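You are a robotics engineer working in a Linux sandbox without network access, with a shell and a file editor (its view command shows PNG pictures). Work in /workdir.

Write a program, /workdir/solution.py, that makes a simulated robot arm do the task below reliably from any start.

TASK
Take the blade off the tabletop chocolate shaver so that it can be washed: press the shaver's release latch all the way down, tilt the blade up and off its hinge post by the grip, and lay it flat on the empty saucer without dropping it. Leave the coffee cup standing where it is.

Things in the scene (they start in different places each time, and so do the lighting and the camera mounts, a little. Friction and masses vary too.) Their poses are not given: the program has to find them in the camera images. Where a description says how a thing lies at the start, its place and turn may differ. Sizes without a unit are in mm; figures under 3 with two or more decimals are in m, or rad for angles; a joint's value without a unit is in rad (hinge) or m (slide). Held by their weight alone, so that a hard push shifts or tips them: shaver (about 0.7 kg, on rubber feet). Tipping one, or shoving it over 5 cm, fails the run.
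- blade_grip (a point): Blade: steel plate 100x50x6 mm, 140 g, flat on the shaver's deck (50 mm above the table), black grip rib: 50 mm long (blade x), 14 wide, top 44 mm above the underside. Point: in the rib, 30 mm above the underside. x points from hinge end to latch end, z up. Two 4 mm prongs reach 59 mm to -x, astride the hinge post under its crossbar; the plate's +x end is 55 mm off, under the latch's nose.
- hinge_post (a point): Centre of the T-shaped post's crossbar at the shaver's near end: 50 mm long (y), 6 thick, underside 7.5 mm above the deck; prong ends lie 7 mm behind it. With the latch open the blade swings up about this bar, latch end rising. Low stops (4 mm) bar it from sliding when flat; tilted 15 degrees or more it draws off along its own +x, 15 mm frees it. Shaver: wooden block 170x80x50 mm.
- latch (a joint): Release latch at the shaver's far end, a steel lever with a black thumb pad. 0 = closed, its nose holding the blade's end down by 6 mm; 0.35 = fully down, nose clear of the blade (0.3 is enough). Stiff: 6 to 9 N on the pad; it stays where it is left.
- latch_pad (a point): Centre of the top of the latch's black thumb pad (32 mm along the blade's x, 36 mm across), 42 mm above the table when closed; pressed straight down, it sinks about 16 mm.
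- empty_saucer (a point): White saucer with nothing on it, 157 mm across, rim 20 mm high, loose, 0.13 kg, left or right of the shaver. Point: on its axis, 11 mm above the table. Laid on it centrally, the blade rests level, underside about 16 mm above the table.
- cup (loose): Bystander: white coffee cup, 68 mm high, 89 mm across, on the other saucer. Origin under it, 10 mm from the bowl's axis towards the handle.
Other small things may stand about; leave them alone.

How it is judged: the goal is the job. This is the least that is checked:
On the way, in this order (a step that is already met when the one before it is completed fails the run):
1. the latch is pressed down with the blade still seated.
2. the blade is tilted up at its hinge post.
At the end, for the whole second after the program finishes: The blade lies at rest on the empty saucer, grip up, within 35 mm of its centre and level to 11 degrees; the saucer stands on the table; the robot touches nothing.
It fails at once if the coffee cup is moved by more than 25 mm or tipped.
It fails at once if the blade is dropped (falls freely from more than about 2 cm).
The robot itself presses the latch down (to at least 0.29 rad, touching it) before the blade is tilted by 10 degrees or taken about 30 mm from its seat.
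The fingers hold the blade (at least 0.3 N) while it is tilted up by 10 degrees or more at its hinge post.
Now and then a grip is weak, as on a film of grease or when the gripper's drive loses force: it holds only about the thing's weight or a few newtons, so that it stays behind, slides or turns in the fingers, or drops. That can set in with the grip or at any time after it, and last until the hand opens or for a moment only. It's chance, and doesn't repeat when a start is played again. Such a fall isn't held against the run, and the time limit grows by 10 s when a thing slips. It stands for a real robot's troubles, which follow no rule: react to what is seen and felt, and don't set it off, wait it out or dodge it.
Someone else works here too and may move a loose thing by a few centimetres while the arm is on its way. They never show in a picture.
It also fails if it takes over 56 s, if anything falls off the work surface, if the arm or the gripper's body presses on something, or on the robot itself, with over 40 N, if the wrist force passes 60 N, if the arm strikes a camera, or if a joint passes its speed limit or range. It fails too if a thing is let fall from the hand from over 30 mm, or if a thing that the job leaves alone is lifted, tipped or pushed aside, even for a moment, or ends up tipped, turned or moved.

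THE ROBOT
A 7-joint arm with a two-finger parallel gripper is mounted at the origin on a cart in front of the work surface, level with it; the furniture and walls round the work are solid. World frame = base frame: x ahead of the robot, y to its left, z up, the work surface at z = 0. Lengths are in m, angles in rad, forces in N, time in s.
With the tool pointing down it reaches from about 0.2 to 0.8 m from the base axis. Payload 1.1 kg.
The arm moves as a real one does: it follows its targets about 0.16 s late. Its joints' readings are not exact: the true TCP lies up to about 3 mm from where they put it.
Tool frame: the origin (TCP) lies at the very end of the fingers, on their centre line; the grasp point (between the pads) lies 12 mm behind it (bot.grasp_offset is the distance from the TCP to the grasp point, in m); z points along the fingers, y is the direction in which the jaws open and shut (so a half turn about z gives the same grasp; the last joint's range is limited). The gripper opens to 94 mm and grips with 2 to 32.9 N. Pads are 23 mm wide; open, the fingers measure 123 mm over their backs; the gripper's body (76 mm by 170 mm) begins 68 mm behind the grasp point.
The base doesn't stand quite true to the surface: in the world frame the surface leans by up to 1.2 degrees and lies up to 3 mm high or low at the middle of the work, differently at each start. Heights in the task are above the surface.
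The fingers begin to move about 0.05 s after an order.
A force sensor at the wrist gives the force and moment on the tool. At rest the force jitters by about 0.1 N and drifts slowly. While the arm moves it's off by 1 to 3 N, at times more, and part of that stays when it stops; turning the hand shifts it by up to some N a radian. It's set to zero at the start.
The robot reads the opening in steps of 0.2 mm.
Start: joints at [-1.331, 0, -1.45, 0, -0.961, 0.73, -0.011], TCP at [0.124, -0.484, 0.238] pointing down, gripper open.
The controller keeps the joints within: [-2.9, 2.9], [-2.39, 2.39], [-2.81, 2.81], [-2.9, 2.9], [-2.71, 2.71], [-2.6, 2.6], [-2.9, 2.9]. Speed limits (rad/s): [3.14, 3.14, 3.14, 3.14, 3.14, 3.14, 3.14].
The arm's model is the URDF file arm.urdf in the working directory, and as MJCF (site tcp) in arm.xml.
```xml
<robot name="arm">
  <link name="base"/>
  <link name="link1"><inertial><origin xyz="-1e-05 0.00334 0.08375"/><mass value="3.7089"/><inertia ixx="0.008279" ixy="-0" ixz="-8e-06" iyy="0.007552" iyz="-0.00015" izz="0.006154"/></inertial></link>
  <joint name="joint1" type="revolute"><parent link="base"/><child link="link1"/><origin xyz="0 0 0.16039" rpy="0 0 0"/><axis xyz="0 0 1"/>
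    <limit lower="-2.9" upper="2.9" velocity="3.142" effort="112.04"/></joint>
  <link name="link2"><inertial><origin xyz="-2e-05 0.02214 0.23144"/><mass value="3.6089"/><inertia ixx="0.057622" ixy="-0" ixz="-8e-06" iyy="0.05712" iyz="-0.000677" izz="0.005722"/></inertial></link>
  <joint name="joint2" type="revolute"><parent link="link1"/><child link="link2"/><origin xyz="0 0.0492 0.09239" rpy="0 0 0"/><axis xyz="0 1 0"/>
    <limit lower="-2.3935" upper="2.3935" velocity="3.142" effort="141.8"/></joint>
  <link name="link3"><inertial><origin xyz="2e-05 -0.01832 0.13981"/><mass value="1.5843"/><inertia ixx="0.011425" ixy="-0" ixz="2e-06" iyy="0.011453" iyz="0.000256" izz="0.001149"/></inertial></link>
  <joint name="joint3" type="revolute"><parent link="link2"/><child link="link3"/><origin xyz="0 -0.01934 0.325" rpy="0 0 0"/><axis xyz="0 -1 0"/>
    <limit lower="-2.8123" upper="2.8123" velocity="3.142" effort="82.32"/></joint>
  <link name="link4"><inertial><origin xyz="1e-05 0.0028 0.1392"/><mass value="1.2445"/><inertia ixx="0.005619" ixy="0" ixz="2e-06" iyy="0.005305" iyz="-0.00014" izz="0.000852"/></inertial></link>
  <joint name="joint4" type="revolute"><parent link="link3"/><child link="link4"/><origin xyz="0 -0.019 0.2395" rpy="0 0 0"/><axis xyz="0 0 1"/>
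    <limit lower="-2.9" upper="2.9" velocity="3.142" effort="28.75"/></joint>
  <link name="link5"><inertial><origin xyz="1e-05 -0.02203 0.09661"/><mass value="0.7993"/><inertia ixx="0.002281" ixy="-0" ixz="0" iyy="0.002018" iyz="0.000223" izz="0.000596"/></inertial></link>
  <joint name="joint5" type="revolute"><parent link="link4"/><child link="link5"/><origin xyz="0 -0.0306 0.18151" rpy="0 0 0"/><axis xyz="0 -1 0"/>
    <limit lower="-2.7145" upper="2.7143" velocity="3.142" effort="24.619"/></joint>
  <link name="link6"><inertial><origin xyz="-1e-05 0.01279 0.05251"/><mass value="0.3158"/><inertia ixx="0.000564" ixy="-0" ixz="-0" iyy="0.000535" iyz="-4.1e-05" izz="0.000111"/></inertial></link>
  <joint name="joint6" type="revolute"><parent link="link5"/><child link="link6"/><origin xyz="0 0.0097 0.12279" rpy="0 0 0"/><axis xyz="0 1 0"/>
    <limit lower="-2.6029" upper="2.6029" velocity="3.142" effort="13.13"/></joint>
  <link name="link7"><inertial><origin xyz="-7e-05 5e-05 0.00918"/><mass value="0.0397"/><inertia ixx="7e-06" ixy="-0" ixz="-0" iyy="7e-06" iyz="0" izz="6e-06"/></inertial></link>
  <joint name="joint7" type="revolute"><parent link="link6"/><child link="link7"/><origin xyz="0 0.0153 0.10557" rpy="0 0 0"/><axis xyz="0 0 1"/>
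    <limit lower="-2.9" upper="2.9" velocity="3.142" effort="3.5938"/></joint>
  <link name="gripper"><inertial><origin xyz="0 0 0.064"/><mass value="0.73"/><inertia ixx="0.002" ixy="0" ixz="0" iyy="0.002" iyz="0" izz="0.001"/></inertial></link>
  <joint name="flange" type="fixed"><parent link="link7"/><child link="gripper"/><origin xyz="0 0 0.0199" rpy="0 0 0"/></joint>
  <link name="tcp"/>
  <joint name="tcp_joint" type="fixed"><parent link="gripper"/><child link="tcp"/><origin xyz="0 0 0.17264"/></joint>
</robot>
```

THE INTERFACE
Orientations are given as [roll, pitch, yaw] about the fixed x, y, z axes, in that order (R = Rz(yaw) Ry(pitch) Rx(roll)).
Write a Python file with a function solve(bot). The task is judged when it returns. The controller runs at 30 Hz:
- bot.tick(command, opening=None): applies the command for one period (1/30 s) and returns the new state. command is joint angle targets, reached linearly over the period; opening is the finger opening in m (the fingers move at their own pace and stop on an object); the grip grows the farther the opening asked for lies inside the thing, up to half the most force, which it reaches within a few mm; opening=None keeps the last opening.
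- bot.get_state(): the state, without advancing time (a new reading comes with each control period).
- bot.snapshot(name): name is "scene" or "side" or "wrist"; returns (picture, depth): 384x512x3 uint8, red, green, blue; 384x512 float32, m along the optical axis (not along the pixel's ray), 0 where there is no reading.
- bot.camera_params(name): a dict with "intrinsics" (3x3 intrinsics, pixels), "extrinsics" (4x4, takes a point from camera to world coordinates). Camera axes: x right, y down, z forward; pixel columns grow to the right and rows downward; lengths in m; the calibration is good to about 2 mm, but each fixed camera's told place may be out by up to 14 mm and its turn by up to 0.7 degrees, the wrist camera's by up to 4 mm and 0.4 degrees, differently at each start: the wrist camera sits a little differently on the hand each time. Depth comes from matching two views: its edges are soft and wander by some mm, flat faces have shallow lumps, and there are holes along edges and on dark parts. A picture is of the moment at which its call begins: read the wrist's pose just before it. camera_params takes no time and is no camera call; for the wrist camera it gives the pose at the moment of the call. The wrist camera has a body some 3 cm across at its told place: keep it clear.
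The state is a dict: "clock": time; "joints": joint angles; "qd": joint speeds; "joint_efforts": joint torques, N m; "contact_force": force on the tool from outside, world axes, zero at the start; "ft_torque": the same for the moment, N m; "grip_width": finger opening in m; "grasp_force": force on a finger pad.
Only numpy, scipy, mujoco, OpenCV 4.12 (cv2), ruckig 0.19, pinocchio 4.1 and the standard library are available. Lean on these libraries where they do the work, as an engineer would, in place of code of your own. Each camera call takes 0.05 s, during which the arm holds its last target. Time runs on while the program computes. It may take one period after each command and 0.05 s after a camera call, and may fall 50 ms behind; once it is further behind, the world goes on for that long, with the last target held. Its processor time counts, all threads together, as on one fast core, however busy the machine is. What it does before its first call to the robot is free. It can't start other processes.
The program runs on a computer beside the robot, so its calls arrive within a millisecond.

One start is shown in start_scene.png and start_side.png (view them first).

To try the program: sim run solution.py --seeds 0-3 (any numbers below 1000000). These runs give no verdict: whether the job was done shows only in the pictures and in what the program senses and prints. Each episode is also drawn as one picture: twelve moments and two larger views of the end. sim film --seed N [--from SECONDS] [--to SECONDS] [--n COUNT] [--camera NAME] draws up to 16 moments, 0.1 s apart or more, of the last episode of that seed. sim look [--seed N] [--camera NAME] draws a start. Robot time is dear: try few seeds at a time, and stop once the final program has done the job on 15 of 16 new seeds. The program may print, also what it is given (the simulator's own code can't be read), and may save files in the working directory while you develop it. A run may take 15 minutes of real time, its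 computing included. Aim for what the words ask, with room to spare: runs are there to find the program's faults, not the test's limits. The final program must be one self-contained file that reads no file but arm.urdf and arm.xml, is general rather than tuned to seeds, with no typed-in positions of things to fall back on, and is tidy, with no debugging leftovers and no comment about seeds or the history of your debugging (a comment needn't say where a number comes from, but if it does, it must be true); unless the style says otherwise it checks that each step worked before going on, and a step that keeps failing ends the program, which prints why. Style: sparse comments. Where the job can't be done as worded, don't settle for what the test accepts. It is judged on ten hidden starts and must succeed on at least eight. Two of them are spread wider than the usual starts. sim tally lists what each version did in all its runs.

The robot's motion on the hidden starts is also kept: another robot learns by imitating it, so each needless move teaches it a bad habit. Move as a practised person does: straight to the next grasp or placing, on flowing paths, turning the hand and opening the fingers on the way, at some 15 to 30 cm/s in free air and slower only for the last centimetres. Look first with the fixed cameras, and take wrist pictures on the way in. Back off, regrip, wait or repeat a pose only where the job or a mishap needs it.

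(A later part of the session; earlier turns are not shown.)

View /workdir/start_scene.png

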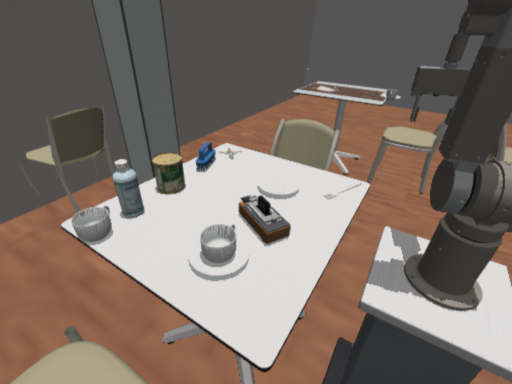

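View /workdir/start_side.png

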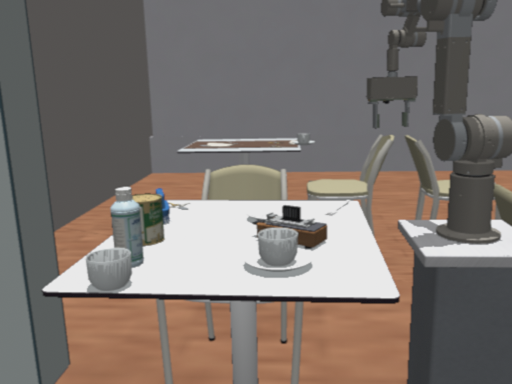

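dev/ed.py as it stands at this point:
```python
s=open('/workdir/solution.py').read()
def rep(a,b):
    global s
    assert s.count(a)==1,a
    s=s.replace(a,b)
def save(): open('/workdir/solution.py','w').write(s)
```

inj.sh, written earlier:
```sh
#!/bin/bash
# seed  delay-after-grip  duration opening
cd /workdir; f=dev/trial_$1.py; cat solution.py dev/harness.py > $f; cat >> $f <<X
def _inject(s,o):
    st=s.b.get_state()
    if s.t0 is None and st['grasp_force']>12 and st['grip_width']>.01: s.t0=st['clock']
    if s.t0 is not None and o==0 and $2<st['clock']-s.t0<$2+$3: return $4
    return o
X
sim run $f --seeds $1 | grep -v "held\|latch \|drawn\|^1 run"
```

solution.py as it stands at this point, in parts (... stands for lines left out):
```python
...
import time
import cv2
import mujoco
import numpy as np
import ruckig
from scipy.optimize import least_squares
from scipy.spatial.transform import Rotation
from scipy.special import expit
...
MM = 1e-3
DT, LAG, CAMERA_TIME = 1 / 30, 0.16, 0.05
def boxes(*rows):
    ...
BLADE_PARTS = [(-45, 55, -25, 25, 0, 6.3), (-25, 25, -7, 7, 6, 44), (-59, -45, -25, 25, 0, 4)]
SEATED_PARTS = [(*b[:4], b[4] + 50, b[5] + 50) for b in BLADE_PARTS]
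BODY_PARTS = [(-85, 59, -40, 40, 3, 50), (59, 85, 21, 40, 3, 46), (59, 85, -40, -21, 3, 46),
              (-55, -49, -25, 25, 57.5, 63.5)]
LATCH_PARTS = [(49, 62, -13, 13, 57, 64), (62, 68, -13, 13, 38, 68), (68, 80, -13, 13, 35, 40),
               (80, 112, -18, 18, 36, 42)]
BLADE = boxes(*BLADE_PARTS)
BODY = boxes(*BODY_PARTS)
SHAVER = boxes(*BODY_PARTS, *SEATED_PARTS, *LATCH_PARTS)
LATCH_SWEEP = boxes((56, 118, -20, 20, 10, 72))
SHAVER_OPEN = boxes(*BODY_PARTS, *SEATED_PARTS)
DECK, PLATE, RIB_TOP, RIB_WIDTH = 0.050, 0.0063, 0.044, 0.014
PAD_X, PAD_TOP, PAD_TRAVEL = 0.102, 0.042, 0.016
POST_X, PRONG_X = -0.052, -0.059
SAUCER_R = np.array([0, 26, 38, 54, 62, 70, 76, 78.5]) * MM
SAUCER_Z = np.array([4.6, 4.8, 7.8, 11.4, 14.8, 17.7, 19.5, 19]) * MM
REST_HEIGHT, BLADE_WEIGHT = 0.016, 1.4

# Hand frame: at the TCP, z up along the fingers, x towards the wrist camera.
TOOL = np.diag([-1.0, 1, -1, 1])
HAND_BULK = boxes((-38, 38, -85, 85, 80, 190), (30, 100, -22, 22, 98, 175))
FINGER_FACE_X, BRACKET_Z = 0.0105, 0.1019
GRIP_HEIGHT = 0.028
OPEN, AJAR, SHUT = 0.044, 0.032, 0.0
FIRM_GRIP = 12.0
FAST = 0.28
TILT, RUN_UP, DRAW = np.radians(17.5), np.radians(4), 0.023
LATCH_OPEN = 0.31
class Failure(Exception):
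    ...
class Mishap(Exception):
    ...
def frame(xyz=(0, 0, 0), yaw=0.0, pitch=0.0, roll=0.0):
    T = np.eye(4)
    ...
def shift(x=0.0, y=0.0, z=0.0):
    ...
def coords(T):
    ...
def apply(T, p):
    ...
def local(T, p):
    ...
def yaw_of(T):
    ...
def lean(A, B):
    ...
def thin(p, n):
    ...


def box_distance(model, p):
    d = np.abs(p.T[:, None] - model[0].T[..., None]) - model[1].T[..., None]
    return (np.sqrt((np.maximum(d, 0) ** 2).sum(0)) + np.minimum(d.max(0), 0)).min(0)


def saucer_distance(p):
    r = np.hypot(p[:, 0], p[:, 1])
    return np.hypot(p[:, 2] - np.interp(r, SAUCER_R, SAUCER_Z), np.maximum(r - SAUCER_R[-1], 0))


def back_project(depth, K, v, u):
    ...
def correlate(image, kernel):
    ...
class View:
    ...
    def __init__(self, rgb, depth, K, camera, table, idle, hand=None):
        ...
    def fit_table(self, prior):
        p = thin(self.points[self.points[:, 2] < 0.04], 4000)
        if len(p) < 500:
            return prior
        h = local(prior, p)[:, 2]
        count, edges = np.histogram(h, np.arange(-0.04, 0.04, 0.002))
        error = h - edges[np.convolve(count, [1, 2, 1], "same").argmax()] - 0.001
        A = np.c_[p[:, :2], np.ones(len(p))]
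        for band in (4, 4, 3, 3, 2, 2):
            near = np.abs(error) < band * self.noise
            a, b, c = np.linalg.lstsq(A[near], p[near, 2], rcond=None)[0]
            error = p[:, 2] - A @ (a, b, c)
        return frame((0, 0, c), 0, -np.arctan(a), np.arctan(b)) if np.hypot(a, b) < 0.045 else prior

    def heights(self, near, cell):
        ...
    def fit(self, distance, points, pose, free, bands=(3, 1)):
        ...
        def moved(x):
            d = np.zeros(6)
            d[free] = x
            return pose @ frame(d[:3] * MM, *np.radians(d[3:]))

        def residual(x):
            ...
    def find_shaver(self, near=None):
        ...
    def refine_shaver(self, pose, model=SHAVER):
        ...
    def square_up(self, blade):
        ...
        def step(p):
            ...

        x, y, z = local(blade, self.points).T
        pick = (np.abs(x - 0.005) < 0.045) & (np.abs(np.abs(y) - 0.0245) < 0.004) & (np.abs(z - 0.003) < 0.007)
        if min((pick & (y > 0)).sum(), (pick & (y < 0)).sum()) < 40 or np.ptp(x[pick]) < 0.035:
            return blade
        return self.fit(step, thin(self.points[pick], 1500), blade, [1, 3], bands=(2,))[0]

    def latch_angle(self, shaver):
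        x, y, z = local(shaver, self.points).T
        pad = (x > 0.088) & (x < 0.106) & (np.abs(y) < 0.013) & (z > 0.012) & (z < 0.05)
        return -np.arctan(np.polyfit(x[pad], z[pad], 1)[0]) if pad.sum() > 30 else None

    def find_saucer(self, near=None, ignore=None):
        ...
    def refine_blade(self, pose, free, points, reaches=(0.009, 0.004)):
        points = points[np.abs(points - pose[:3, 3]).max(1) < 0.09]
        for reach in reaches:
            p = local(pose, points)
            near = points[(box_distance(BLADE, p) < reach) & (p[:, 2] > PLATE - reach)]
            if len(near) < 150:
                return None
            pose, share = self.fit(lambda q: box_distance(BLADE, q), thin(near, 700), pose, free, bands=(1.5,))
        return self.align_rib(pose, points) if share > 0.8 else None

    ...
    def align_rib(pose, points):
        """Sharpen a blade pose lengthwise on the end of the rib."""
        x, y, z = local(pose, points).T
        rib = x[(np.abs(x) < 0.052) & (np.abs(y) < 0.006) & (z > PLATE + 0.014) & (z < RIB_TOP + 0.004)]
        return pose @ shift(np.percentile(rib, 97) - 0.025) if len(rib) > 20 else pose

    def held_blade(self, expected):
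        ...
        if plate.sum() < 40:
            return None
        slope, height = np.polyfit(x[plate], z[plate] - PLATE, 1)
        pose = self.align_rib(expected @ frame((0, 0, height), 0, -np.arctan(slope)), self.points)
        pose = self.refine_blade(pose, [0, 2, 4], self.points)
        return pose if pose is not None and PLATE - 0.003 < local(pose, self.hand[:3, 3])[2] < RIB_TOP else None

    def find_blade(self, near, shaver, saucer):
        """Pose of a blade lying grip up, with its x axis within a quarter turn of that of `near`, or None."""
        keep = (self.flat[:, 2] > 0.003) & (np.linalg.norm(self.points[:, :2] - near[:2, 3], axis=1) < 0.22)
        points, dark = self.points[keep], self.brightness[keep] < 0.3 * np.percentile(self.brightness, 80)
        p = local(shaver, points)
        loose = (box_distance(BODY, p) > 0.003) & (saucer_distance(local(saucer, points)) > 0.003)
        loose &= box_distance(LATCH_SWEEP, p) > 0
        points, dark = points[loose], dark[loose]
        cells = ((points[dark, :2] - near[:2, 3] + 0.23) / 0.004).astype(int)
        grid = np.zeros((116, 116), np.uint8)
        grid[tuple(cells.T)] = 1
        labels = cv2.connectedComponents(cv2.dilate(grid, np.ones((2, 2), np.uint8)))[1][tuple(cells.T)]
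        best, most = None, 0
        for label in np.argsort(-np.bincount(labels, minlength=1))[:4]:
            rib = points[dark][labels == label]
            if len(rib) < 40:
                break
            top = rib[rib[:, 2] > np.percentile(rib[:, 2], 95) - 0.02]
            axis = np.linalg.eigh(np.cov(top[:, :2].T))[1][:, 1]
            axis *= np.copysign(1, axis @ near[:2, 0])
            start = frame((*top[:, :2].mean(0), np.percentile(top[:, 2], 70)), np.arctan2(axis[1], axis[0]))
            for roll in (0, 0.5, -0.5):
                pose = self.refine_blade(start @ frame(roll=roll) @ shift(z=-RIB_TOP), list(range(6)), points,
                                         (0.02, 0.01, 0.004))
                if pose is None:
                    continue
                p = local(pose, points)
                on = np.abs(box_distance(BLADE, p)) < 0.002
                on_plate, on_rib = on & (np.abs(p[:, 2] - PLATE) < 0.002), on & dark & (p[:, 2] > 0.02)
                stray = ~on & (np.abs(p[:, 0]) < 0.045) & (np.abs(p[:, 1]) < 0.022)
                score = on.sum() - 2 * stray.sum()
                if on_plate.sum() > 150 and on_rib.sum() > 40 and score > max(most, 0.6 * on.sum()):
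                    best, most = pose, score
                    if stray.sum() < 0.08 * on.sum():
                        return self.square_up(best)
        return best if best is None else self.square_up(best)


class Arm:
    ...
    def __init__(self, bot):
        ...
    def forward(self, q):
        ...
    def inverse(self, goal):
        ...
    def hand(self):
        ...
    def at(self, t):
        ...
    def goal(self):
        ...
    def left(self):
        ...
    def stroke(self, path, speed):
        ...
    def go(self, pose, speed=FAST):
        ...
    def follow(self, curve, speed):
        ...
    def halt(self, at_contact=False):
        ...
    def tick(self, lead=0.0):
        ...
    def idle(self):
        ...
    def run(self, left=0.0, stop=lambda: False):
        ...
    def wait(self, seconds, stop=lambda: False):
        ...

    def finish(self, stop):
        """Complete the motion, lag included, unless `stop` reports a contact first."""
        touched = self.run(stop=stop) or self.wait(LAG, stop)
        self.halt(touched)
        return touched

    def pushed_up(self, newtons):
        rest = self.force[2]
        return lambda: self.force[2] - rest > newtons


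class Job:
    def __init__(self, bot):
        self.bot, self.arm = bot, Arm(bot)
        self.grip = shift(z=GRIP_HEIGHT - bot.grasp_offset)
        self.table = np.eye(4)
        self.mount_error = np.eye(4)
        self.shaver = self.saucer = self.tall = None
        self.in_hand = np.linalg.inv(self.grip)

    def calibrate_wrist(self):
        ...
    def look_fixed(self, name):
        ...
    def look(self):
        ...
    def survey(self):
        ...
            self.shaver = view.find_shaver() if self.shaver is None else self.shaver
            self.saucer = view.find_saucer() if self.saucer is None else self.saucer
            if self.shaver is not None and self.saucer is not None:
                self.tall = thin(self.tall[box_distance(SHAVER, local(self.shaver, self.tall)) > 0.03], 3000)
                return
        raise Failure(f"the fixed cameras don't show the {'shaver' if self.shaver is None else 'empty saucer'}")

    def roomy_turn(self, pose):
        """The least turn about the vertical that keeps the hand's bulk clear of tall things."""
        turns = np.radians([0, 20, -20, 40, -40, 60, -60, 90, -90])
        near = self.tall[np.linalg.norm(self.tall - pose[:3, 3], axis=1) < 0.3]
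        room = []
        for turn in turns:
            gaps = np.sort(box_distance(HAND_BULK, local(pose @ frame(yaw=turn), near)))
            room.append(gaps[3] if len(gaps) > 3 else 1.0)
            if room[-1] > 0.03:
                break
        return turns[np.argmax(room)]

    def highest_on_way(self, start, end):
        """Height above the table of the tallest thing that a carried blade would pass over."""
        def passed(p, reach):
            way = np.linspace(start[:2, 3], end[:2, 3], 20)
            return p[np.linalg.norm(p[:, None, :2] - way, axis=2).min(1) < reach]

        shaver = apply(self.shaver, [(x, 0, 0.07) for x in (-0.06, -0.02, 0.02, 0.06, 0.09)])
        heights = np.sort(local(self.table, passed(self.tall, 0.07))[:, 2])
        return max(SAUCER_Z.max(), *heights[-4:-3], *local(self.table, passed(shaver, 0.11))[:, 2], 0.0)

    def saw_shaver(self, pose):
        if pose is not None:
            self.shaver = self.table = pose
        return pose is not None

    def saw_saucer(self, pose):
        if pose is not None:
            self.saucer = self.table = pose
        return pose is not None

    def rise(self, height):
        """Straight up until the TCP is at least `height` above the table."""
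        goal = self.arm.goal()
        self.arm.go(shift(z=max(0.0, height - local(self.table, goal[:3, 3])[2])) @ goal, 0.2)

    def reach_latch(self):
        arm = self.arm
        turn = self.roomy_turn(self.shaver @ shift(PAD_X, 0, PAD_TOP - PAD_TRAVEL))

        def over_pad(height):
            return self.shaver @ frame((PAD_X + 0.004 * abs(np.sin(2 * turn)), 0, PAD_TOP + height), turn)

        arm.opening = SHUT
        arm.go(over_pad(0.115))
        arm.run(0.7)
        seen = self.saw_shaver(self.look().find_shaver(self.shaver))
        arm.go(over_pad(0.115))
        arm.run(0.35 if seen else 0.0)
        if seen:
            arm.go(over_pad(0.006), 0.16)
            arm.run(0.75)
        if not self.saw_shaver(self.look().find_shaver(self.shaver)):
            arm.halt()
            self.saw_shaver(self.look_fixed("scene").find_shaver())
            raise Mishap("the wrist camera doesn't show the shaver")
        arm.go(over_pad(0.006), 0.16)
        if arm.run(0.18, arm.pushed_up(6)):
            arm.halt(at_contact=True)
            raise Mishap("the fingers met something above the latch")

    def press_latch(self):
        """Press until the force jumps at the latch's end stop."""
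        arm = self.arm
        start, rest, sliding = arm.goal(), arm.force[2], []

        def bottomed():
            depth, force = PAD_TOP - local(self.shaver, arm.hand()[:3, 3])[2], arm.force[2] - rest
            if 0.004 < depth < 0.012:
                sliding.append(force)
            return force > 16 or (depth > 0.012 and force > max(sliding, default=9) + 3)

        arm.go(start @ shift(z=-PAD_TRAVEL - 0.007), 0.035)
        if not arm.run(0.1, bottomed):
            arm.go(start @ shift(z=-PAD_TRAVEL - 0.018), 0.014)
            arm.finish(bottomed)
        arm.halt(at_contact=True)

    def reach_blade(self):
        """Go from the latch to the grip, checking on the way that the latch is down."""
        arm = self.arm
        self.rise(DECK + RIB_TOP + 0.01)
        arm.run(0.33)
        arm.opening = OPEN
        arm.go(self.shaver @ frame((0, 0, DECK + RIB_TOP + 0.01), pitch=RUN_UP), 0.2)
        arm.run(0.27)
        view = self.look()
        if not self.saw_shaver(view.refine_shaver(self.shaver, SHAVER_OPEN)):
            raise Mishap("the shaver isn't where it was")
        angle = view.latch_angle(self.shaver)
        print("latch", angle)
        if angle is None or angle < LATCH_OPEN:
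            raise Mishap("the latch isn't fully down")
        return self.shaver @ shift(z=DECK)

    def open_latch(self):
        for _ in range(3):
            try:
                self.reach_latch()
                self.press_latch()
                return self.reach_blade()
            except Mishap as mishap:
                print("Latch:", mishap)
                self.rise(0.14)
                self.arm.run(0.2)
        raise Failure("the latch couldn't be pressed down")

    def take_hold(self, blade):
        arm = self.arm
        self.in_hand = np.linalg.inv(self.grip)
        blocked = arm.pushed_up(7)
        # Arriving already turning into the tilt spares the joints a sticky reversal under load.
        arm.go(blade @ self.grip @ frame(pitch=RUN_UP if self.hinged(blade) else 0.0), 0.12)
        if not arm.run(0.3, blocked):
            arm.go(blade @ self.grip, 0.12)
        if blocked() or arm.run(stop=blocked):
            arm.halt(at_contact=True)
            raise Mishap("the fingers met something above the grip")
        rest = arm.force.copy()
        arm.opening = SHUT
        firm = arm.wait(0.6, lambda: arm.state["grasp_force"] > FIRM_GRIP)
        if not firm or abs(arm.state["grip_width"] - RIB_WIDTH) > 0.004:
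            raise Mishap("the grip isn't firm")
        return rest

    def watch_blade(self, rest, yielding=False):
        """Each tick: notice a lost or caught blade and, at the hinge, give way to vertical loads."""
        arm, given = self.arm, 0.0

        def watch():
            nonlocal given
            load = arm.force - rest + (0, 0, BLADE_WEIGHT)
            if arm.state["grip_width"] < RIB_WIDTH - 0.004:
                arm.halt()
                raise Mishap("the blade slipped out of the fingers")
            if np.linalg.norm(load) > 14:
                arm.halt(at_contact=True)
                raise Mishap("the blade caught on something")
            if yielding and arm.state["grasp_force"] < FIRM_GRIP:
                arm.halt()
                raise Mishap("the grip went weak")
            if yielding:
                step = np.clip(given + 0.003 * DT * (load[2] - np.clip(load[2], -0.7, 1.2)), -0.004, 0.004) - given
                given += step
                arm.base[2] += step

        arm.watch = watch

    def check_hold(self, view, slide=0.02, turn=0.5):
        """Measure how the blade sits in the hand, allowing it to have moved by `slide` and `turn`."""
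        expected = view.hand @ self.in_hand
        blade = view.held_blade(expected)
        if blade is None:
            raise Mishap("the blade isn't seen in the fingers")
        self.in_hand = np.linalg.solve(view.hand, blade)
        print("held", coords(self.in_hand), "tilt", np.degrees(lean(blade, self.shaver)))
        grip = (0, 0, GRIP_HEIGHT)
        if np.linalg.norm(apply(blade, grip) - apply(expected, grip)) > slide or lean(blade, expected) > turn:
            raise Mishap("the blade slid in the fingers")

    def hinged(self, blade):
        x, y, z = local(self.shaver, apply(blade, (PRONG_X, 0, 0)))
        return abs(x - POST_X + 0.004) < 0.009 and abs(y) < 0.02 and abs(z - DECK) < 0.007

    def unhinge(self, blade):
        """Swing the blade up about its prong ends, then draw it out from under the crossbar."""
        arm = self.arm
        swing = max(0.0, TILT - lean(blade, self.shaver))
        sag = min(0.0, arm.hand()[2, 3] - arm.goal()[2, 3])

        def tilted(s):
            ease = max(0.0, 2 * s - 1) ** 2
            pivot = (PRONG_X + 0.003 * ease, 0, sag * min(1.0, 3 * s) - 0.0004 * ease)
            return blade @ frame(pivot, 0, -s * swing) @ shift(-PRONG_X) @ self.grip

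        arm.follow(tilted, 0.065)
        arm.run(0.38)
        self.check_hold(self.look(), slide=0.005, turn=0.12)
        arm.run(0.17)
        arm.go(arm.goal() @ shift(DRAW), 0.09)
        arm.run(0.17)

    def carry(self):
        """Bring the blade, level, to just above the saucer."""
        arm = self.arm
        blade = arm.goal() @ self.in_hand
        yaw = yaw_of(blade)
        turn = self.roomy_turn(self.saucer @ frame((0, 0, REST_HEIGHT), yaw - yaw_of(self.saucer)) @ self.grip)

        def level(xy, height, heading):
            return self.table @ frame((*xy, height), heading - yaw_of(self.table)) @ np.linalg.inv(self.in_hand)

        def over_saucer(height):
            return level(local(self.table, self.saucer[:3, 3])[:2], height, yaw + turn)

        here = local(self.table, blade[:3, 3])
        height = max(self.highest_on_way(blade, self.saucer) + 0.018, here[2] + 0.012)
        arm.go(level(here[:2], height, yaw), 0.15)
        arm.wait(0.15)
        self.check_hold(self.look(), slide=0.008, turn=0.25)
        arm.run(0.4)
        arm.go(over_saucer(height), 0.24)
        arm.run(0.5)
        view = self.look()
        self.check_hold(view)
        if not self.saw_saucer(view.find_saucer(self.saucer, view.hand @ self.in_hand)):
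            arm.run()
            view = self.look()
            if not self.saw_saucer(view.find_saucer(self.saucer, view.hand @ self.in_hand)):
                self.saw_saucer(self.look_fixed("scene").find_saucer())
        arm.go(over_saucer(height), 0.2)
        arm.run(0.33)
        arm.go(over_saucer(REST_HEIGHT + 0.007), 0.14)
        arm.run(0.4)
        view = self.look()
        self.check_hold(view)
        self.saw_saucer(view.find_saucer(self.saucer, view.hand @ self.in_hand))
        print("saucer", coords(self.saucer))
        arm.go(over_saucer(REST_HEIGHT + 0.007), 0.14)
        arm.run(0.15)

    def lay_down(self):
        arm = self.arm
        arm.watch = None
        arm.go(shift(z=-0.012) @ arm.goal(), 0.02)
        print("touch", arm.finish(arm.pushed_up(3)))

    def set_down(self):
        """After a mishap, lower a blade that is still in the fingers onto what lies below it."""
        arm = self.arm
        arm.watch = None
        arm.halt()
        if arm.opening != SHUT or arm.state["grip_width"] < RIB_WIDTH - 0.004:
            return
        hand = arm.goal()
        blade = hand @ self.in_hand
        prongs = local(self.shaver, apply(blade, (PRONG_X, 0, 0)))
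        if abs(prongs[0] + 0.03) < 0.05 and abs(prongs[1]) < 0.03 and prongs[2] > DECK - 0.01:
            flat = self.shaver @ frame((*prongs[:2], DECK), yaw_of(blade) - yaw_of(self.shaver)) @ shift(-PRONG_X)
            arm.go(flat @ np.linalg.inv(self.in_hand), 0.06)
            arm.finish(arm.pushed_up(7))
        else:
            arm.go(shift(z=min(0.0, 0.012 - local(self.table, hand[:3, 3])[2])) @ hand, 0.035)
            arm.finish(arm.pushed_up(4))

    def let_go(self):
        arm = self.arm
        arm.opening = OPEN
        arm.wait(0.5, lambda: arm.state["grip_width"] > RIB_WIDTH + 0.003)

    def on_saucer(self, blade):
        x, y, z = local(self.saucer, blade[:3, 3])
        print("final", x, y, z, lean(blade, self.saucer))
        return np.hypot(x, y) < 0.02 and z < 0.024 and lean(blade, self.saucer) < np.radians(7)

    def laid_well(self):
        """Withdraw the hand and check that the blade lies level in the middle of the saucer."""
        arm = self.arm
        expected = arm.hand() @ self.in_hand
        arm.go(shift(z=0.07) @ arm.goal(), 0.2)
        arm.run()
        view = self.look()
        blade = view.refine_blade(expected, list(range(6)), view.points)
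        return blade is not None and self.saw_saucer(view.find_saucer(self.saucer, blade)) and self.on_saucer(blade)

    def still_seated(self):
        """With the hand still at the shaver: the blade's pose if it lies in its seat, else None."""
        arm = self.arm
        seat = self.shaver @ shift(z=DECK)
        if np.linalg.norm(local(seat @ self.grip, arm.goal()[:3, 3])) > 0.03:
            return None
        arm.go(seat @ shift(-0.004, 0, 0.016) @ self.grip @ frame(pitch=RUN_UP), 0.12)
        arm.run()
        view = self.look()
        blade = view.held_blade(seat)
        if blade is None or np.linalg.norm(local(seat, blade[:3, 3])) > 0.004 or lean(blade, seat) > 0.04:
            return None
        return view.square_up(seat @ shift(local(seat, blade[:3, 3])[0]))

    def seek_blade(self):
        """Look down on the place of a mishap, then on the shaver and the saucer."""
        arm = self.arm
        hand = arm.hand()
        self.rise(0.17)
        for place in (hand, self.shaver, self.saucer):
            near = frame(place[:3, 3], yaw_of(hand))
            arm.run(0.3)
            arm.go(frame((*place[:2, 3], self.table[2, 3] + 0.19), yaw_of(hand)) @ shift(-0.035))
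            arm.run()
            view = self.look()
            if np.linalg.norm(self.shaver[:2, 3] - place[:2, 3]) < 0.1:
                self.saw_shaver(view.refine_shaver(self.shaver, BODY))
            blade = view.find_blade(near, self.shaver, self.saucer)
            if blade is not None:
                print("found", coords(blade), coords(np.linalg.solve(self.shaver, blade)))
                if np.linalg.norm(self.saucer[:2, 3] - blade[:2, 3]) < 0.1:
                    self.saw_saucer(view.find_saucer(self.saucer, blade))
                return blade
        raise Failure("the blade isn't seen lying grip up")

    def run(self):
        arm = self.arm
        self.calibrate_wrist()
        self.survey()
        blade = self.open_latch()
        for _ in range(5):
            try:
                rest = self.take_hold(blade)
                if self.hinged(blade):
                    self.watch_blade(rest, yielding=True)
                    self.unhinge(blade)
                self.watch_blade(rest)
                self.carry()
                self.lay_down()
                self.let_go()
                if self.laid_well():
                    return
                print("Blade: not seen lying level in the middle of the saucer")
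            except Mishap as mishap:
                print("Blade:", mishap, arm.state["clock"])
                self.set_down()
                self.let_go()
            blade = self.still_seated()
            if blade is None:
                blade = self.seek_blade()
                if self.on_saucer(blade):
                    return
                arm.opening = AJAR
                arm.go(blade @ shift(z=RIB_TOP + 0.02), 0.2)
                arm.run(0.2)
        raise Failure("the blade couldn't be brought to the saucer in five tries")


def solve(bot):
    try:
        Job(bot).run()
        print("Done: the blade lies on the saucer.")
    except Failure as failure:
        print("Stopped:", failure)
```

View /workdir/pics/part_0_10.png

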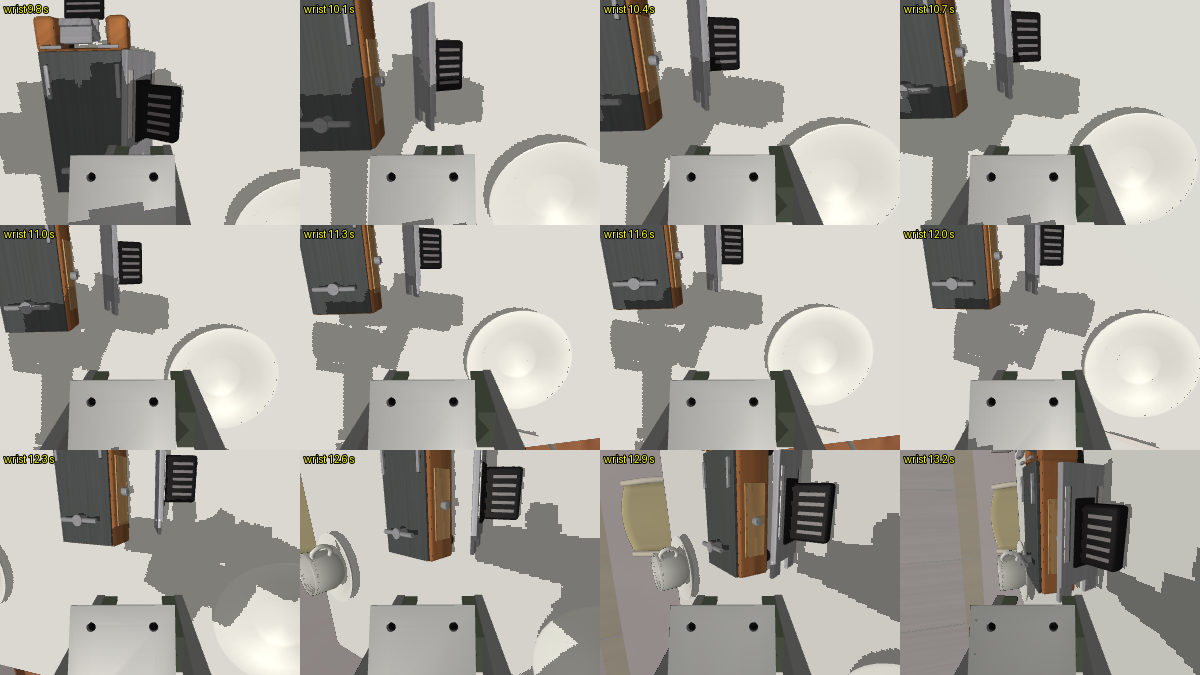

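```bash
cd /workdir; cat > dev/edit5.py <<'E'
from ed import *
import ed
rep('''def thin(''','''def plane(a, b, c):
    """Frame of the plane z = ax + by + c, as near to the world frame as it can be."""
    return frame((0, 0, c), 0, -np.arctan(a), np.arctan(b))


def plane_under(T):
    a, b = -T[:2, 2] / T[2, 2]
    return plane(a, b, T[2, 3] - a * T[0, 3] - b * T[1, 3])


def apart(A, B):
    return np.linalg.norm(A[:2, 3] - B[:2, 3])


def thin(''')
rep("return frame((0, 0, c), 0, -np.arctan(a), np.arctan(b)) if np.hypot","return plane(a, b, c) if np.hypot")
rep('''def saucer_distance''','''def room(model, pose, points):
    """Gap between a model and a cloud, overlooking a few stray points."""
    return np.partition(box_distance(model, local(pose, points)), 3)[3] if len(points) > 3 else 1.0


def saucer_distance''')
rep("PAD_X, PAD_TOP","ON_SIDE = np.radians(117)\nPAD_X, PAD_TOP")
rep("SHAVER_OPEN =","LANDING = boxes((-62, 58, -30, 30, -10, 60))\nSHAVER_OPEN =")
rep("Pose of a blade lying grip up, with its x axis within a quarter turn of that of `near`, or None.","Pose of a loose blade, its x axis within a quarter turn of that of `near`, or None.")
i=ed.s.index("            top = rib[rib");j=ed.s.index("class Arm")
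ed.s=ed.s[:i]+'''            top = rib[rib[:, 2] > np.percentile(rib[:, 2], 95) - 0.02]
            axis = np.linalg.eigh(np.cov(top[:, :2].T))[1][:, 1]
            axis *= np.copysign(1, axis @ near[:2, 0])
            start = frame((*top[:, :2].mean(0), np.percentile(top[:, 2], 70)), np.arctan2(axis[1], axis[0]))
            guesses = [start @ frame(roll=roll) @ shift(z=-RIB_TOP) for roll in (0, 0.5, -0.5)]
            guesses += [start @ frame(roll=side * ON_SIDE) @ shift(0, -side * 0.007, -0.022) for side in (1, -1)]
            for guess in guesses:
                pose = self.refine_blade(guess, range(6), points, (0.02, 0.01, 0.004))
                if pose is None:
                    continue
                p = local(pose, points)
                on = np.abs(box_distance(BLADE, p)) < 0.002
                on_plate, on_rib = on & (p[:, 2] < PLATE + 0.002), on & dark & (p[:, 2] > 0.02)
                stray = ~on & (np.abs(p[:, 0]) < 0.045) & (np.abs(p[:, 1]) < 0.025) & (np.abs(p[:, 2] - 0.025) < 0.03)
                score = on.sum() - 2 * stray.sum()
                if on_plate.sum() > 100 and on_rib.sum() > 40 and score > max(most, 0.6 * on.sum()):
                    best, most = pose, score
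        return best if best is None or lean(best, self.table) > 0.3 else self.square_up(best)


'''+ed.s[j:]
rep("d[free] = x","d[list(free)] = x")
rep('''        return self.align_rib(pose, points) if share''','''        return self.align_rib(pose, points) if share''')
rep("(np.abs(y) < 0.006) & (z > PLATE + 0.014)","(np.abs(y) < 0.009) & (z > PLATE + 0.014)")
i=ed.s.index("    def roomy_turn")
ed.s=ed.s[:i]+'''    def roomy_turn(self, pose):
        """The least turn about the vertical that keeps the hand's bulk clear of tall things."""
        turns = np.radians([0, 20, -20, 40, -40, 60, -60, 90, -90])
        near = self.tall[np.linalg.norm(self.tall - pose[:3, 3], axis=1) < 0.3]
        return max(turns, key=lambda turn: min(0.03, room(HAND_BULK, pose @ frame(yaw=turn), near)))

    def highest_on_way(self, start, end):
        """Height above the table of the tallest thing that a carried blade would pass over."""
        def passed(p, reach):
            way = np.linspace(start[:2, 3], end[:2, 3], 20)
            return np.sort(local(self.table, p[np.linalg.norm(p[:, None, :2] - way, axis=2).min(1) < reach])[:, 2])

        shaver = apply(self.shaver, [(x, 0, 0.07) for x in (-0.06, -0.02, 0.02, 0.06, 0.09)])
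        return max([SAUCER_Z.max(), *passed(self.tall, 0.07)[-4:-3], *passed(shaver, 0.11)])

    def saw_shaver(self, pose):
        if pose is not None:
            self.shaver, self.table = pose, plane_under(pose)
        return pose is not None

    def saw_saucer(self, pose):
        if pose is not None:
            self.saucer, self.table = pose, plane_under(pose)
        return pose is not None

    def above_table(self, place, height, yaw):
        return self.table @ frame((*local(self.table, place[:3, 3])[:2], height), yaw)

    def height_of(self, pose):
        return local(self.table, pose[:3, 3])[2]

    def rise(self, height):
        goal = self.arm.goal()
        self.arm.go(shift(z=max(0.0, height - self.height_of(goal))) @ goal, 0.2)

    def reach_latch(self):
        arm = self.arm
        turn = self.roomy_turn(self.shaver @ shift(PAD_X, 0, PAD_TOP - PAD_TRAVEL))

        def over_pad(height):
            return self.shaver @ frame((PAD_X + 0.004 * abs(np.sin(2 * turn)), 0, PAD_TOP + height), turn)

        arm.opening = SHUT
        arm.go(over_pad(0.115))
        arm.run(0.7)
        seen = self.saw_shaver(self.look().find_shaver(self.shaver))
        arm.go(over_pad(0.115))
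        arm.run(0.35 if seen else 0.0)
        if seen:
            arm.go(over_pad(0.006), 0.16)
            arm.run(0.75)
        if not self.saw_shaver(self.look().find_shaver(self.shaver)):
            arm.halt()
            self.saw_shaver(self.look_fixed("scene").find_shaver())
            raise Mishap("the wrist camera doesn't show the shaver")
        arm.go(over_pad(0.006), 0.16)
        if arm.run(0.18, arm.pushed_up(6)):
            arm.halt(at_contact=True)
            raise Mishap("the fingers met something above the latch")

    def press_latch(self):
        """Press until the force jumps at the latch's end stop."""
        arm = self.arm
        start, rest, sliding = arm.goal(), arm.force[2], []

        def bottomed():
            depth, force = PAD_TOP - self.height_of(arm.hand()), arm.force[2] - rest
            if 0.004 < depth < 0.012:
                sliding.append(force)
            return force > 16 or (depth > 0.012 and force > max(sliding, default=9) + 3)

        arm.go(start @ shift(z=-PAD_TRAVEL - 0.007), 0.035)
        if not arm.run(0.1, bottomed):
            arm.go(start @ shift(z=-PAD_TRAVEL - 0.018), 0.014)
            arm.finish(bottomed)
        arm.halt(at_contact=True)

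    def reach_blade(self):
        """Go from the latch to above the grip, checking on the way that the latch is down."""
        arm = self.arm
        self.rise(DECK + RIB_TOP + 0.01)
        arm.run(0.33)
        arm.opening = OPEN
        arm.go(self.shaver @ frame((0, 0, DECK + RIB_TOP + 0.01), pitch=RUN_UP), 0.2)
        arm.run(0.27)
        view = self.look()
        if not self.saw_shaver(view.refine_shaver(self.shaver, SHAVER_OPEN)):
            raise Mishap("the shaver isn't where it was")
        angle = view.latch_angle(self.shaver)
        if angle is None or angle < LATCH_OPEN:
            raise Mishap("the latch isn't fully down")
        return self.shaver @ shift(z=DECK)

    def open_latch(self):
        for _ in range(3):
            try:
                self.reach_latch()
                self.press_latch()
                return self.reach_blade()
            except Mishap as mishap:
                print("Mishap:", mishap)
                self.rise(0.14)
                self.arm.run(0.2)
        raise Failure("the latch couldn't be pressed down in three tries")

    def hinged(self, blade):
        x, y, z = local(self.shaver, apply(blade, (PRONG_X, 0, 0)))
        return abs(x - POST_X + 0.004) < 0.009 and abs(y) < 0.02 and abs(z - DECK) < 0.007

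    def take_hold(self, blade, grip, width):
        arm = self.arm
        blocked = arm.pushed_up(7)
        # Arriving already turning into the tilt spares the joints a sticky reversal under load.
        arm.go(blade @ grip @ frame(pitch=RUN_UP if self.hinged(blade) else 0.0), 0.12)
        if not arm.run(0.3, blocked):
            arm.go(blade @ grip, 0.12)
        if blocked() or arm.run(stop=blocked):
            arm.halt(at_contact=True)
            raise Mishap("the fingers met something on the way to the blade")
        self.in_hand, self.width, self.unloaded = np.linalg.inv(grip), width, arm.force.copy()
        arm.opening = SHUT
        if not arm.wait(0.6, arm.firm) or abs(arm.state["grip_width"] - width) > 0.003:
            raise Mishap("the grip isn't firm")
        arm.watch = self.watch_blade

    def holding(self):
        return self.arm.opening == SHUT and self.arm.state["grip_width"] > 0.7 * self.width

    def load(self):
        return self.arm.force - self.unloaded + (0, 0, BLADE_WEIGHT)

    def watch_blade(self):
        if not self.holding():
            raise Mishap("the blade slipped out of the fingers")
        if np.linalg.norm(self.load()) > 14:
            self.arm.halt(at_contact=True)
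            raise Mishap("the blade caught on something")

    def check_hold(self, view, slide=np.inf, turn=0.6):
        """Measure how the blade sits in the hand, allowing it to have moved by `slide` and `turn`."""
        expected = view.hand @ self.in_hand
        blade = view.held_blade(expected)
        if blade is None:
            raise Mishap("the blade isn't seen in the fingers")
        self.in_hand = np.linalg.solve(view.hand, blade)
        grip = (0, 0, GRIP_HEIGHT)
        if np.linalg.norm(apply(blade, grip) - apply(expected, grip)) > slide or lean(blade, expected) > turn:
            raise Mishap("the blade slid in the fingers")
        return blade

    def move_blade(self, pose, speed):
        self.arm.go(pose @ np.linalg.inv(self.in_hand), speed)

    def unhinge(self, blade):
        """Swing the blade up on its prong ends, then draw it out from under the crossbar."""
        arm = self.arm
        swing = max(0.0, TILT - lean(blade, self.shaver))
        sag = min(0.0, arm.hand()[2, 3] - arm.goal()[2, 3])

        def tilted(s):
            ease = max(0.0, 2 * s - 1) ** 2  # the prongs creep forward so as not to lever on the crossbar
            pivot = (PRONG_X + 0.003 * ease, 0, sag * min(1.0, 3 * s) - 0.0004 * ease)
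            return blade @ frame(pivot, 0, -s * swing) @ shift(-PRONG_X) @ self.grip

        def give_way():
            self.watch_blade()
            if not arm.firm():
                raise Mishap("the grip went weak")
            push = self.load()[2]
            arm.base[2] += 0.003 * DT * np.clip(push - np.clip(push, -0.7, 1.2), -3, 3)

        arm.watch = give_way
        arm.follow(tilted, 0.065)
        arm.run(0.38)
        self.check_hold(self.look(), slide=0.005, turn=0.12)
        arm.run(0.17)
        arm.go(arm.goal() @ shift(DRAW), 0.09)
        arm.run(0.17)
        arm.watch = self.watch_blade

    def lift(self):
        """Raise and level the blade; gives the height at which it clears everything up to the saucer."""
        arm = self.arm
        blade = arm.goal() @ self.in_hand
        height = max(self.highest_on_way(blade, self.saucer) + 0.018, self.height_of(blade) + 0.012)
        self.move_blade(self.above_table(blade, height, yaw_of(blade)), 0.15)
        arm.wait(0.15)
        self.check_hold(self.look(), slide=0.008, turn=0.25)
        arm.run(0.4)
        if not arm.firm():
            raise Mishap("the grip went weak")
        return height

    def carry(self, height):
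        """Bring the blade to just above the saucer, which may have been moved meanwhile."""
        arm = self.arm
        yaw = yaw_of(arm.goal())
        yaw += self.roomy_turn(self.above_table(self.saucer, REST_HEIGHT, yaw) @ self.grip)

        def see_saucer():
            view = self.look()
            return self.saw_saucer(view.find_saucer(self.saucer, self.check_hold(view)))

        def aim(level, speed):
            self.move_blade(self.above_table(self.saucer, level, yaw), speed)

        aim(height, 0.24)
        arm.run(0.5)
        if not see_saucer():
            arm.run()
            if not see_saucer() and not self.saw_saucer(self.look_fixed("scene").find_saucer()):
                raise Mishap("the saucer isn't seen")
        aim(height, 0.2)
        arm.run(0.33)
        aim(REST_HEIGHT + 0.007, 0.14)
        arm.run(0.4)
        see_saucer()
        aim(REST_HEIGHT + 0.007, 0.14)
        arm.run(0.15)

    def lay_down(self):
        arm = self.arm
        arm.watch = None
        arm.go(shift(z=-0.012) @ arm.goal(), 0.02)
        arm.finish(lambda: self.load()[2] > 3.5)
        self.let_go()

    def let_go(self):
        arm = self.arm
        arm.opening = OPEN
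        arm.wait(0.5, lambda: arm.state["grip_width"] > RIB_WIDTH + 0.003)

    def on_saucer(self, blade):
        return (apart(blade, self.saucer) < 0.02 and self.height_of(blade) < REST_HEIGHT + 0.008
                and lean(blade, self.saucer) < np.radians(7))

    def laid_well(self):
        """Withdraw the hand and check that the blade lies level in the middle of the saucer."""
        arm = self.arm
        expected = arm.hand() @ self.in_hand
        arm.go(shift(z=0.07) @ arm.goal(), 0.2)
        arm.run()
        view = self.look()
        blade = view.refine_blade(expected, range(6), view.points)
        return blade is not None and self.saw_saucer(view.find_saucer(self.saucer, blade)) and self.on_saucer(blade)

    def set_down(self):
        """After a mishap, lower a blade that is still in the fingers onto what lies below, and let go."""
        arm = self.arm
        arm.watch = None
        arm.halt()
        if self.holding():
            hand = arm.goal()
            blade = hand @ self.in_hand
            x, y, z = local(self.shaver, apply(blade, (PRONG_X, 0, 0)))
            if abs(x + 0.03) < 0.05 and abs(y) < 0.03 and z > DECK - 0.01 and lean(blade, self.table) < 0.6:
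                self.move_blade(self.shaver @ frame((x, y, DECK), yaw_of(blade) - yaw_of(self.shaver))
                                @ shift(-PRONG_X), 0.06)
                arm.finish(arm.pushed_up(7))
            else:
                arm.go(shift(z=min(0.0, 0.012 - self.height_of(hand))) @ hand, 0.035)
                arm.finish(lambda: self.load()[2] > 4 or not self.holding())
        self.let_go()

    def still_seated(self):
        """With the hand still at the shaver: the blade's pose if it lies in its seat, else None."""
        arm = self.arm
        seat = self.shaver @ shift(z=DECK)
        if np.linalg.norm(local(seat @ self.grip, arm.goal()[:3, 3])) > 0.03:
            return None
        arm.go(seat @ shift(-0.004, 0, 0.016) @ self.grip @ frame(pitch=RUN_UP), 0.12)
        arm.run()
        view = self.look()
        blade = view.held_blade(seat)
        if blade is None or np.linalg.norm(local(seat, blade[:3, 3])) > 0.004 or lean(blade, seat) > 0.04:
            return None
        return view.square_up(seat @ shift(local(seat, blade[:3, 3])[0]))

    def seek_blade(self):
        """Look down on the place of a mishap, then on the shaver and the saucer; gives the blade and the view."""
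        arm = self.arm
        hand = arm.hand()
        bearing = np.arctan2(hand[1, 3], hand[0, 3])
        yaw = np.clip(yaw_of(hand), bearing - 0.8, bearing + 0.8)
        places = [hand, self.shaver, self.saucer]
        self.rise(0.15)
        arm.run(0.3)
        for _ in range(4):
            if not places:
                break
            place = self.above_table(places.pop(0), 0, yaw)
            arm.go(place @ shift(-0.02, 0, 0.2))
            arm.run()
            view = self.look()
            if apart(self.shaver, place) < 0.12:
                self.saw_shaver(view.refine_shaver(self.shaver, BODY))
            blade = view.find_blade(place, self.shaver, self.saucer)
            if blade is not None and abs(local(place, blade[:3, 3])[0]) > 0.06:
                places.insert(0, blade)
            elif blade is not None:
                if apart(self.saucer, blade) < 0.1:
                    self.saw_saucer(view.find_saucer(self.saucer, blade))
                return blade, view
        raise Failure("the blade can't be found")

    def reach_loose(self, blade, grip, view):
        arm = self.arm
        if room(HAND_BULK, blade @ grip, np.vstack([thin(view.points, 5000), self.tall])) < 0.005:
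            raise Failure("there is no room for the hand where the blade lies")
        arm.opening = AJAR
        arm.go(blade @ grip @ shift(z=0.05), 0.2)
        if arm.run(0.2, arm.pushed_up(7)):
            arm.halt(at_contact=True)
            raise Mishap("the hand met something on the way to the blade")

    def stand_up(self, blade, view):
        """Pinch a blade that lies on its side by the plate's upper edge and roll it upright on clear table."""
        arm = self.arm
        side = np.sign(blade[2, 1])
        pinch = frame((0, side * 0.0125, PLATE / 2), roll=-side * np.pi / 2)
        tipped = frame((0, -side * 0.025, 0), roll=side * np.radians(52)) @ shift(0, side * 0.025)
        raised = (view.flat[:, 2] > 0.004) & (box_distance(BLADE, local(blade, view.points)) > 0.006)
        things = np.vstack([thin(view.points[raised], 1500), thin(self.tall, 1000)])
        bare = thin(view.points[np.abs(view.flat[:, 2]) < 0.002], 600)
        spots = (self.above_table(shift(*p), 0, yaw_of(blade)) for p in bare if np.hypot(*p[:2]) < 0.7)
        spot = next((s for s in sorted(spots, key=lambda s: apart(s, blade) + 0.5 * apart(s, self.saucer))
                     if room(LANDING, s, things) > 0.012 and room(HAND_BULK, s @ tipped @ pinch, things) > 0.015), None)
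        if spot is None:
            raise Failure("there is no clear place to stand the blade up")
        self.reach_loose(blade, pinch, view)
        self.take_hold(blade, pinch, PLATE)
        up = shift(z=self.highest_on_way(blade, spot) + 0.015)
        self.move_blade(up @ blade, 0.15)
        arm.run(0.25)
        self.move_blade(up @ spot @ tipped, 0.18)
        arm.run(0.2)
        self.move_blade(shift(z=0.007) @ spot @ tipped, 0.12)
        arm.run(0.15)
        self.lay_down()
        arm.wait(0.2)
        arm.go(arm.goal() @ shift(z=0.04), 0.08)
        arm.run(0.1)

    def run(self):
        self.calibrate_wrist()
        self.survey()
        blade, view = self.open_latch(), None
        for _ in range(6):
            try:
                if abs(blade[2, 1]) > np.sin(np.radians(40)):
                    self.stand_up(blade, view)
                else:
                    if view is not None:
                        self.reach_loose(blade, self.grip, view)
                    self.take_hold(blade, self.grip, RIB_WIDTH)
                    if self.hinged(blade):
                        self.unhinge(blade)
                    self.carry(self.lift())
                    self.lay_down()
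                    if self.laid_well():
                        return
                    print("Mishap: the blade isn't seen lying level in the middle of the saucer")
            except Mishap as mishap:
                print("Mishap:", mishap)
                self.set_down()
            blade, view = self.still_seated(), None
            if blade is None:
                blade, view = self.seek_blade()
                if self.on_saucer(blade):
                    return
        raise Failure("the blade couldn't be brought to the saucer in six tries")


def solve(bot):
    try:
        Job(bot).run()
        print("Done: the blade lies on the saucer.")
    except Failure as failure:
        print("Stopped:", failure)
'''
rep('''        self.in_hand = np.linalg.inv(self.grip)

    def calib''','''        self.in_hand, self.width, self.unloaded = np.linalg.inv(self.grip), RIB_WIDTH, np.zeros(3)

    def calib''')
rep('''    def pushed_up(''','''    def firm(self):
        return self.state["grasp_force"] > FIRM_GRIP

    def pushed_up(''')
save()
E
python dev/edit5.py
cat >> dev/harness.py <<'E'
def _spy(cls,name,show):
    f=getattr(cls,name)
    def g(self,*a,**k):
        r=f(self,*a,**k);print(name,show(self,a,r));return r
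    setattr(cls,name,g)
_spy(View,'find_blade',lambda s,a,r:None if r is None else (coords(r),coords(np.linalg.solve(a[1],r))))
_spy(Job,'on_saucer',lambda s,a,r:(r,local(s.saucer,a[0][:3,3]),round(np.degrees(lean(a[0],s.saucer)),1)))
_spy(Job,'set_down',lambda s,a,r:s.arm.state['clock'])
_spy(Job,'roomy_turn',lambda s,a,r:r)
_spy(View,'latch_angle',lambda s,a,r:r)
E
dev/inj.sh 11 2.05 0.4 0.0155 & dev/inj.sh 10 2.12 0.4 0.0155 & dev/inj.sh 13 1.5 0.4 0.0155; wait
```

```text
seed 13: ran (18.72 s, 0.22 s of it while the program computed)
  peaks (forces smoothed over 0.04 s; joint_speed as a share of its limit): {'wrist_N': 13.86, 'joint_speed': 0.24}; upsets: ['saucer_empty was moved 32 mm at 1.9 s']
  printed:
    roomy_turn 0.0
    latch_angle 0.3605283809933622
    Mishap: the grip went weak
    set_down 9.85
    find_blade (array([ 0.6131,  0.0882,  0.0572,  0.0039, -0.1086,  0.0083]), array([ 0.0205,  0.0034,  0.0573,  0.0113, -0.1169,  0.0032]))
    on_saucer (np.False_, array([0.0683, 0.3846, 0.0526]), np.float64(6.6))
    roomy_turn 0.0
    on_saucer (np.True_, array([0.0009, 0.0002, 0.0162]), np.float64(1.3))
    Done: the blade lies on the saucer.
    tag 187132
seed 11: ran (26.63 s, 0.42 s of it while the program computed)
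  peaks (forces smoothed over 0.04 s; joint_speed as a share of its limit): {'wrist_N': 13.91, 'joint_speed': 0.34}
  printed:
    roomy_turn -0.3490658503988659
    latch_angle 0.3539861477163708
    roomy_turn 0.0
    Mishap: the blade slipped out of the fingers
    set_down 10.4167
    find_blade (array([ 0.5937,  0.0138,  0.0232, -0.3278,  0.0007,  2.0025]), array([ 0.0305, -0.0959,  0.0243,  0.1291,  0.0061,  2.0088]))
    on_saucer (np.False_, array([0.0668, 0.2849, 0.0269]), np.float64(115.3))
    find_blade (array([ 0.5743, -0.0751, -0.0013, -0.3302, -0.0082, -0.0053]), array([ 0.0521, -0.1841, -0.0008,  0.1267, -0.0028,  0.001 ]))
    on_saucer (np.False_, array([0.0473, 0.1963, 0.0015]), np.float64(0.3))
    roomy_turn 0.0
    on_saucer (np.True_, array([ 0.0002, -0.0033,  0.0157]), np.float64(0.4))
    Done: the blade lies on the saucer.
    tag 162283
seed 10: ran (27.22 s, 0.45 s of it while the program computed)
  peaks (forces smoothed over 0.04 s; joint_speed as a share of its limit): {'wrist_N': 13.2, 'joint_speed': 0.39}
  printed:
    roomy_turn 0.0
    latch_angle 0.361068805871297
    roomy_turn 0.0
    Mishap: the blade slipped out of the fingers
    set_down 10.3
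    find_blade (array([ 0.5963, -0.1119,  0.0263, -0.213 ,  0.0269,  2.0188]), array([-0.0035, -0.0846,  0.0257, -0.0631,  0.0113,  2.0082]))
    find_blade (array([ 0.597 , -0.1066,  0.0294, -0.1838,  0.0023,  2.0354]), array([-0.0043, -0.0794,  0.0282, -0.052 , -0.0126,  2.0247]))
    on_saucer (np.False_, array([0.1862, 0.1298, 0.0269]), np.float64(116.0))
    find_blade (array([ 0.5677, -0.2086,  0.0007, -0.2007,  0.0159,  0.02  ]), array([-0.0196, -0.1847,  0.0004, -0.069 ,  0.0009,  0.0095]))
    on_saucer (np.False_, array([ 0.1571,  0.0274, -0.0008]), np.float64(0.6))
    roomy_turn 0.0
    on_saucer (np.True_, array([-0.0009, -0.002 ,  0.016 ]), np.float64(1.0))
    Done: the blade lies on the saucer.
    tag 174273
```

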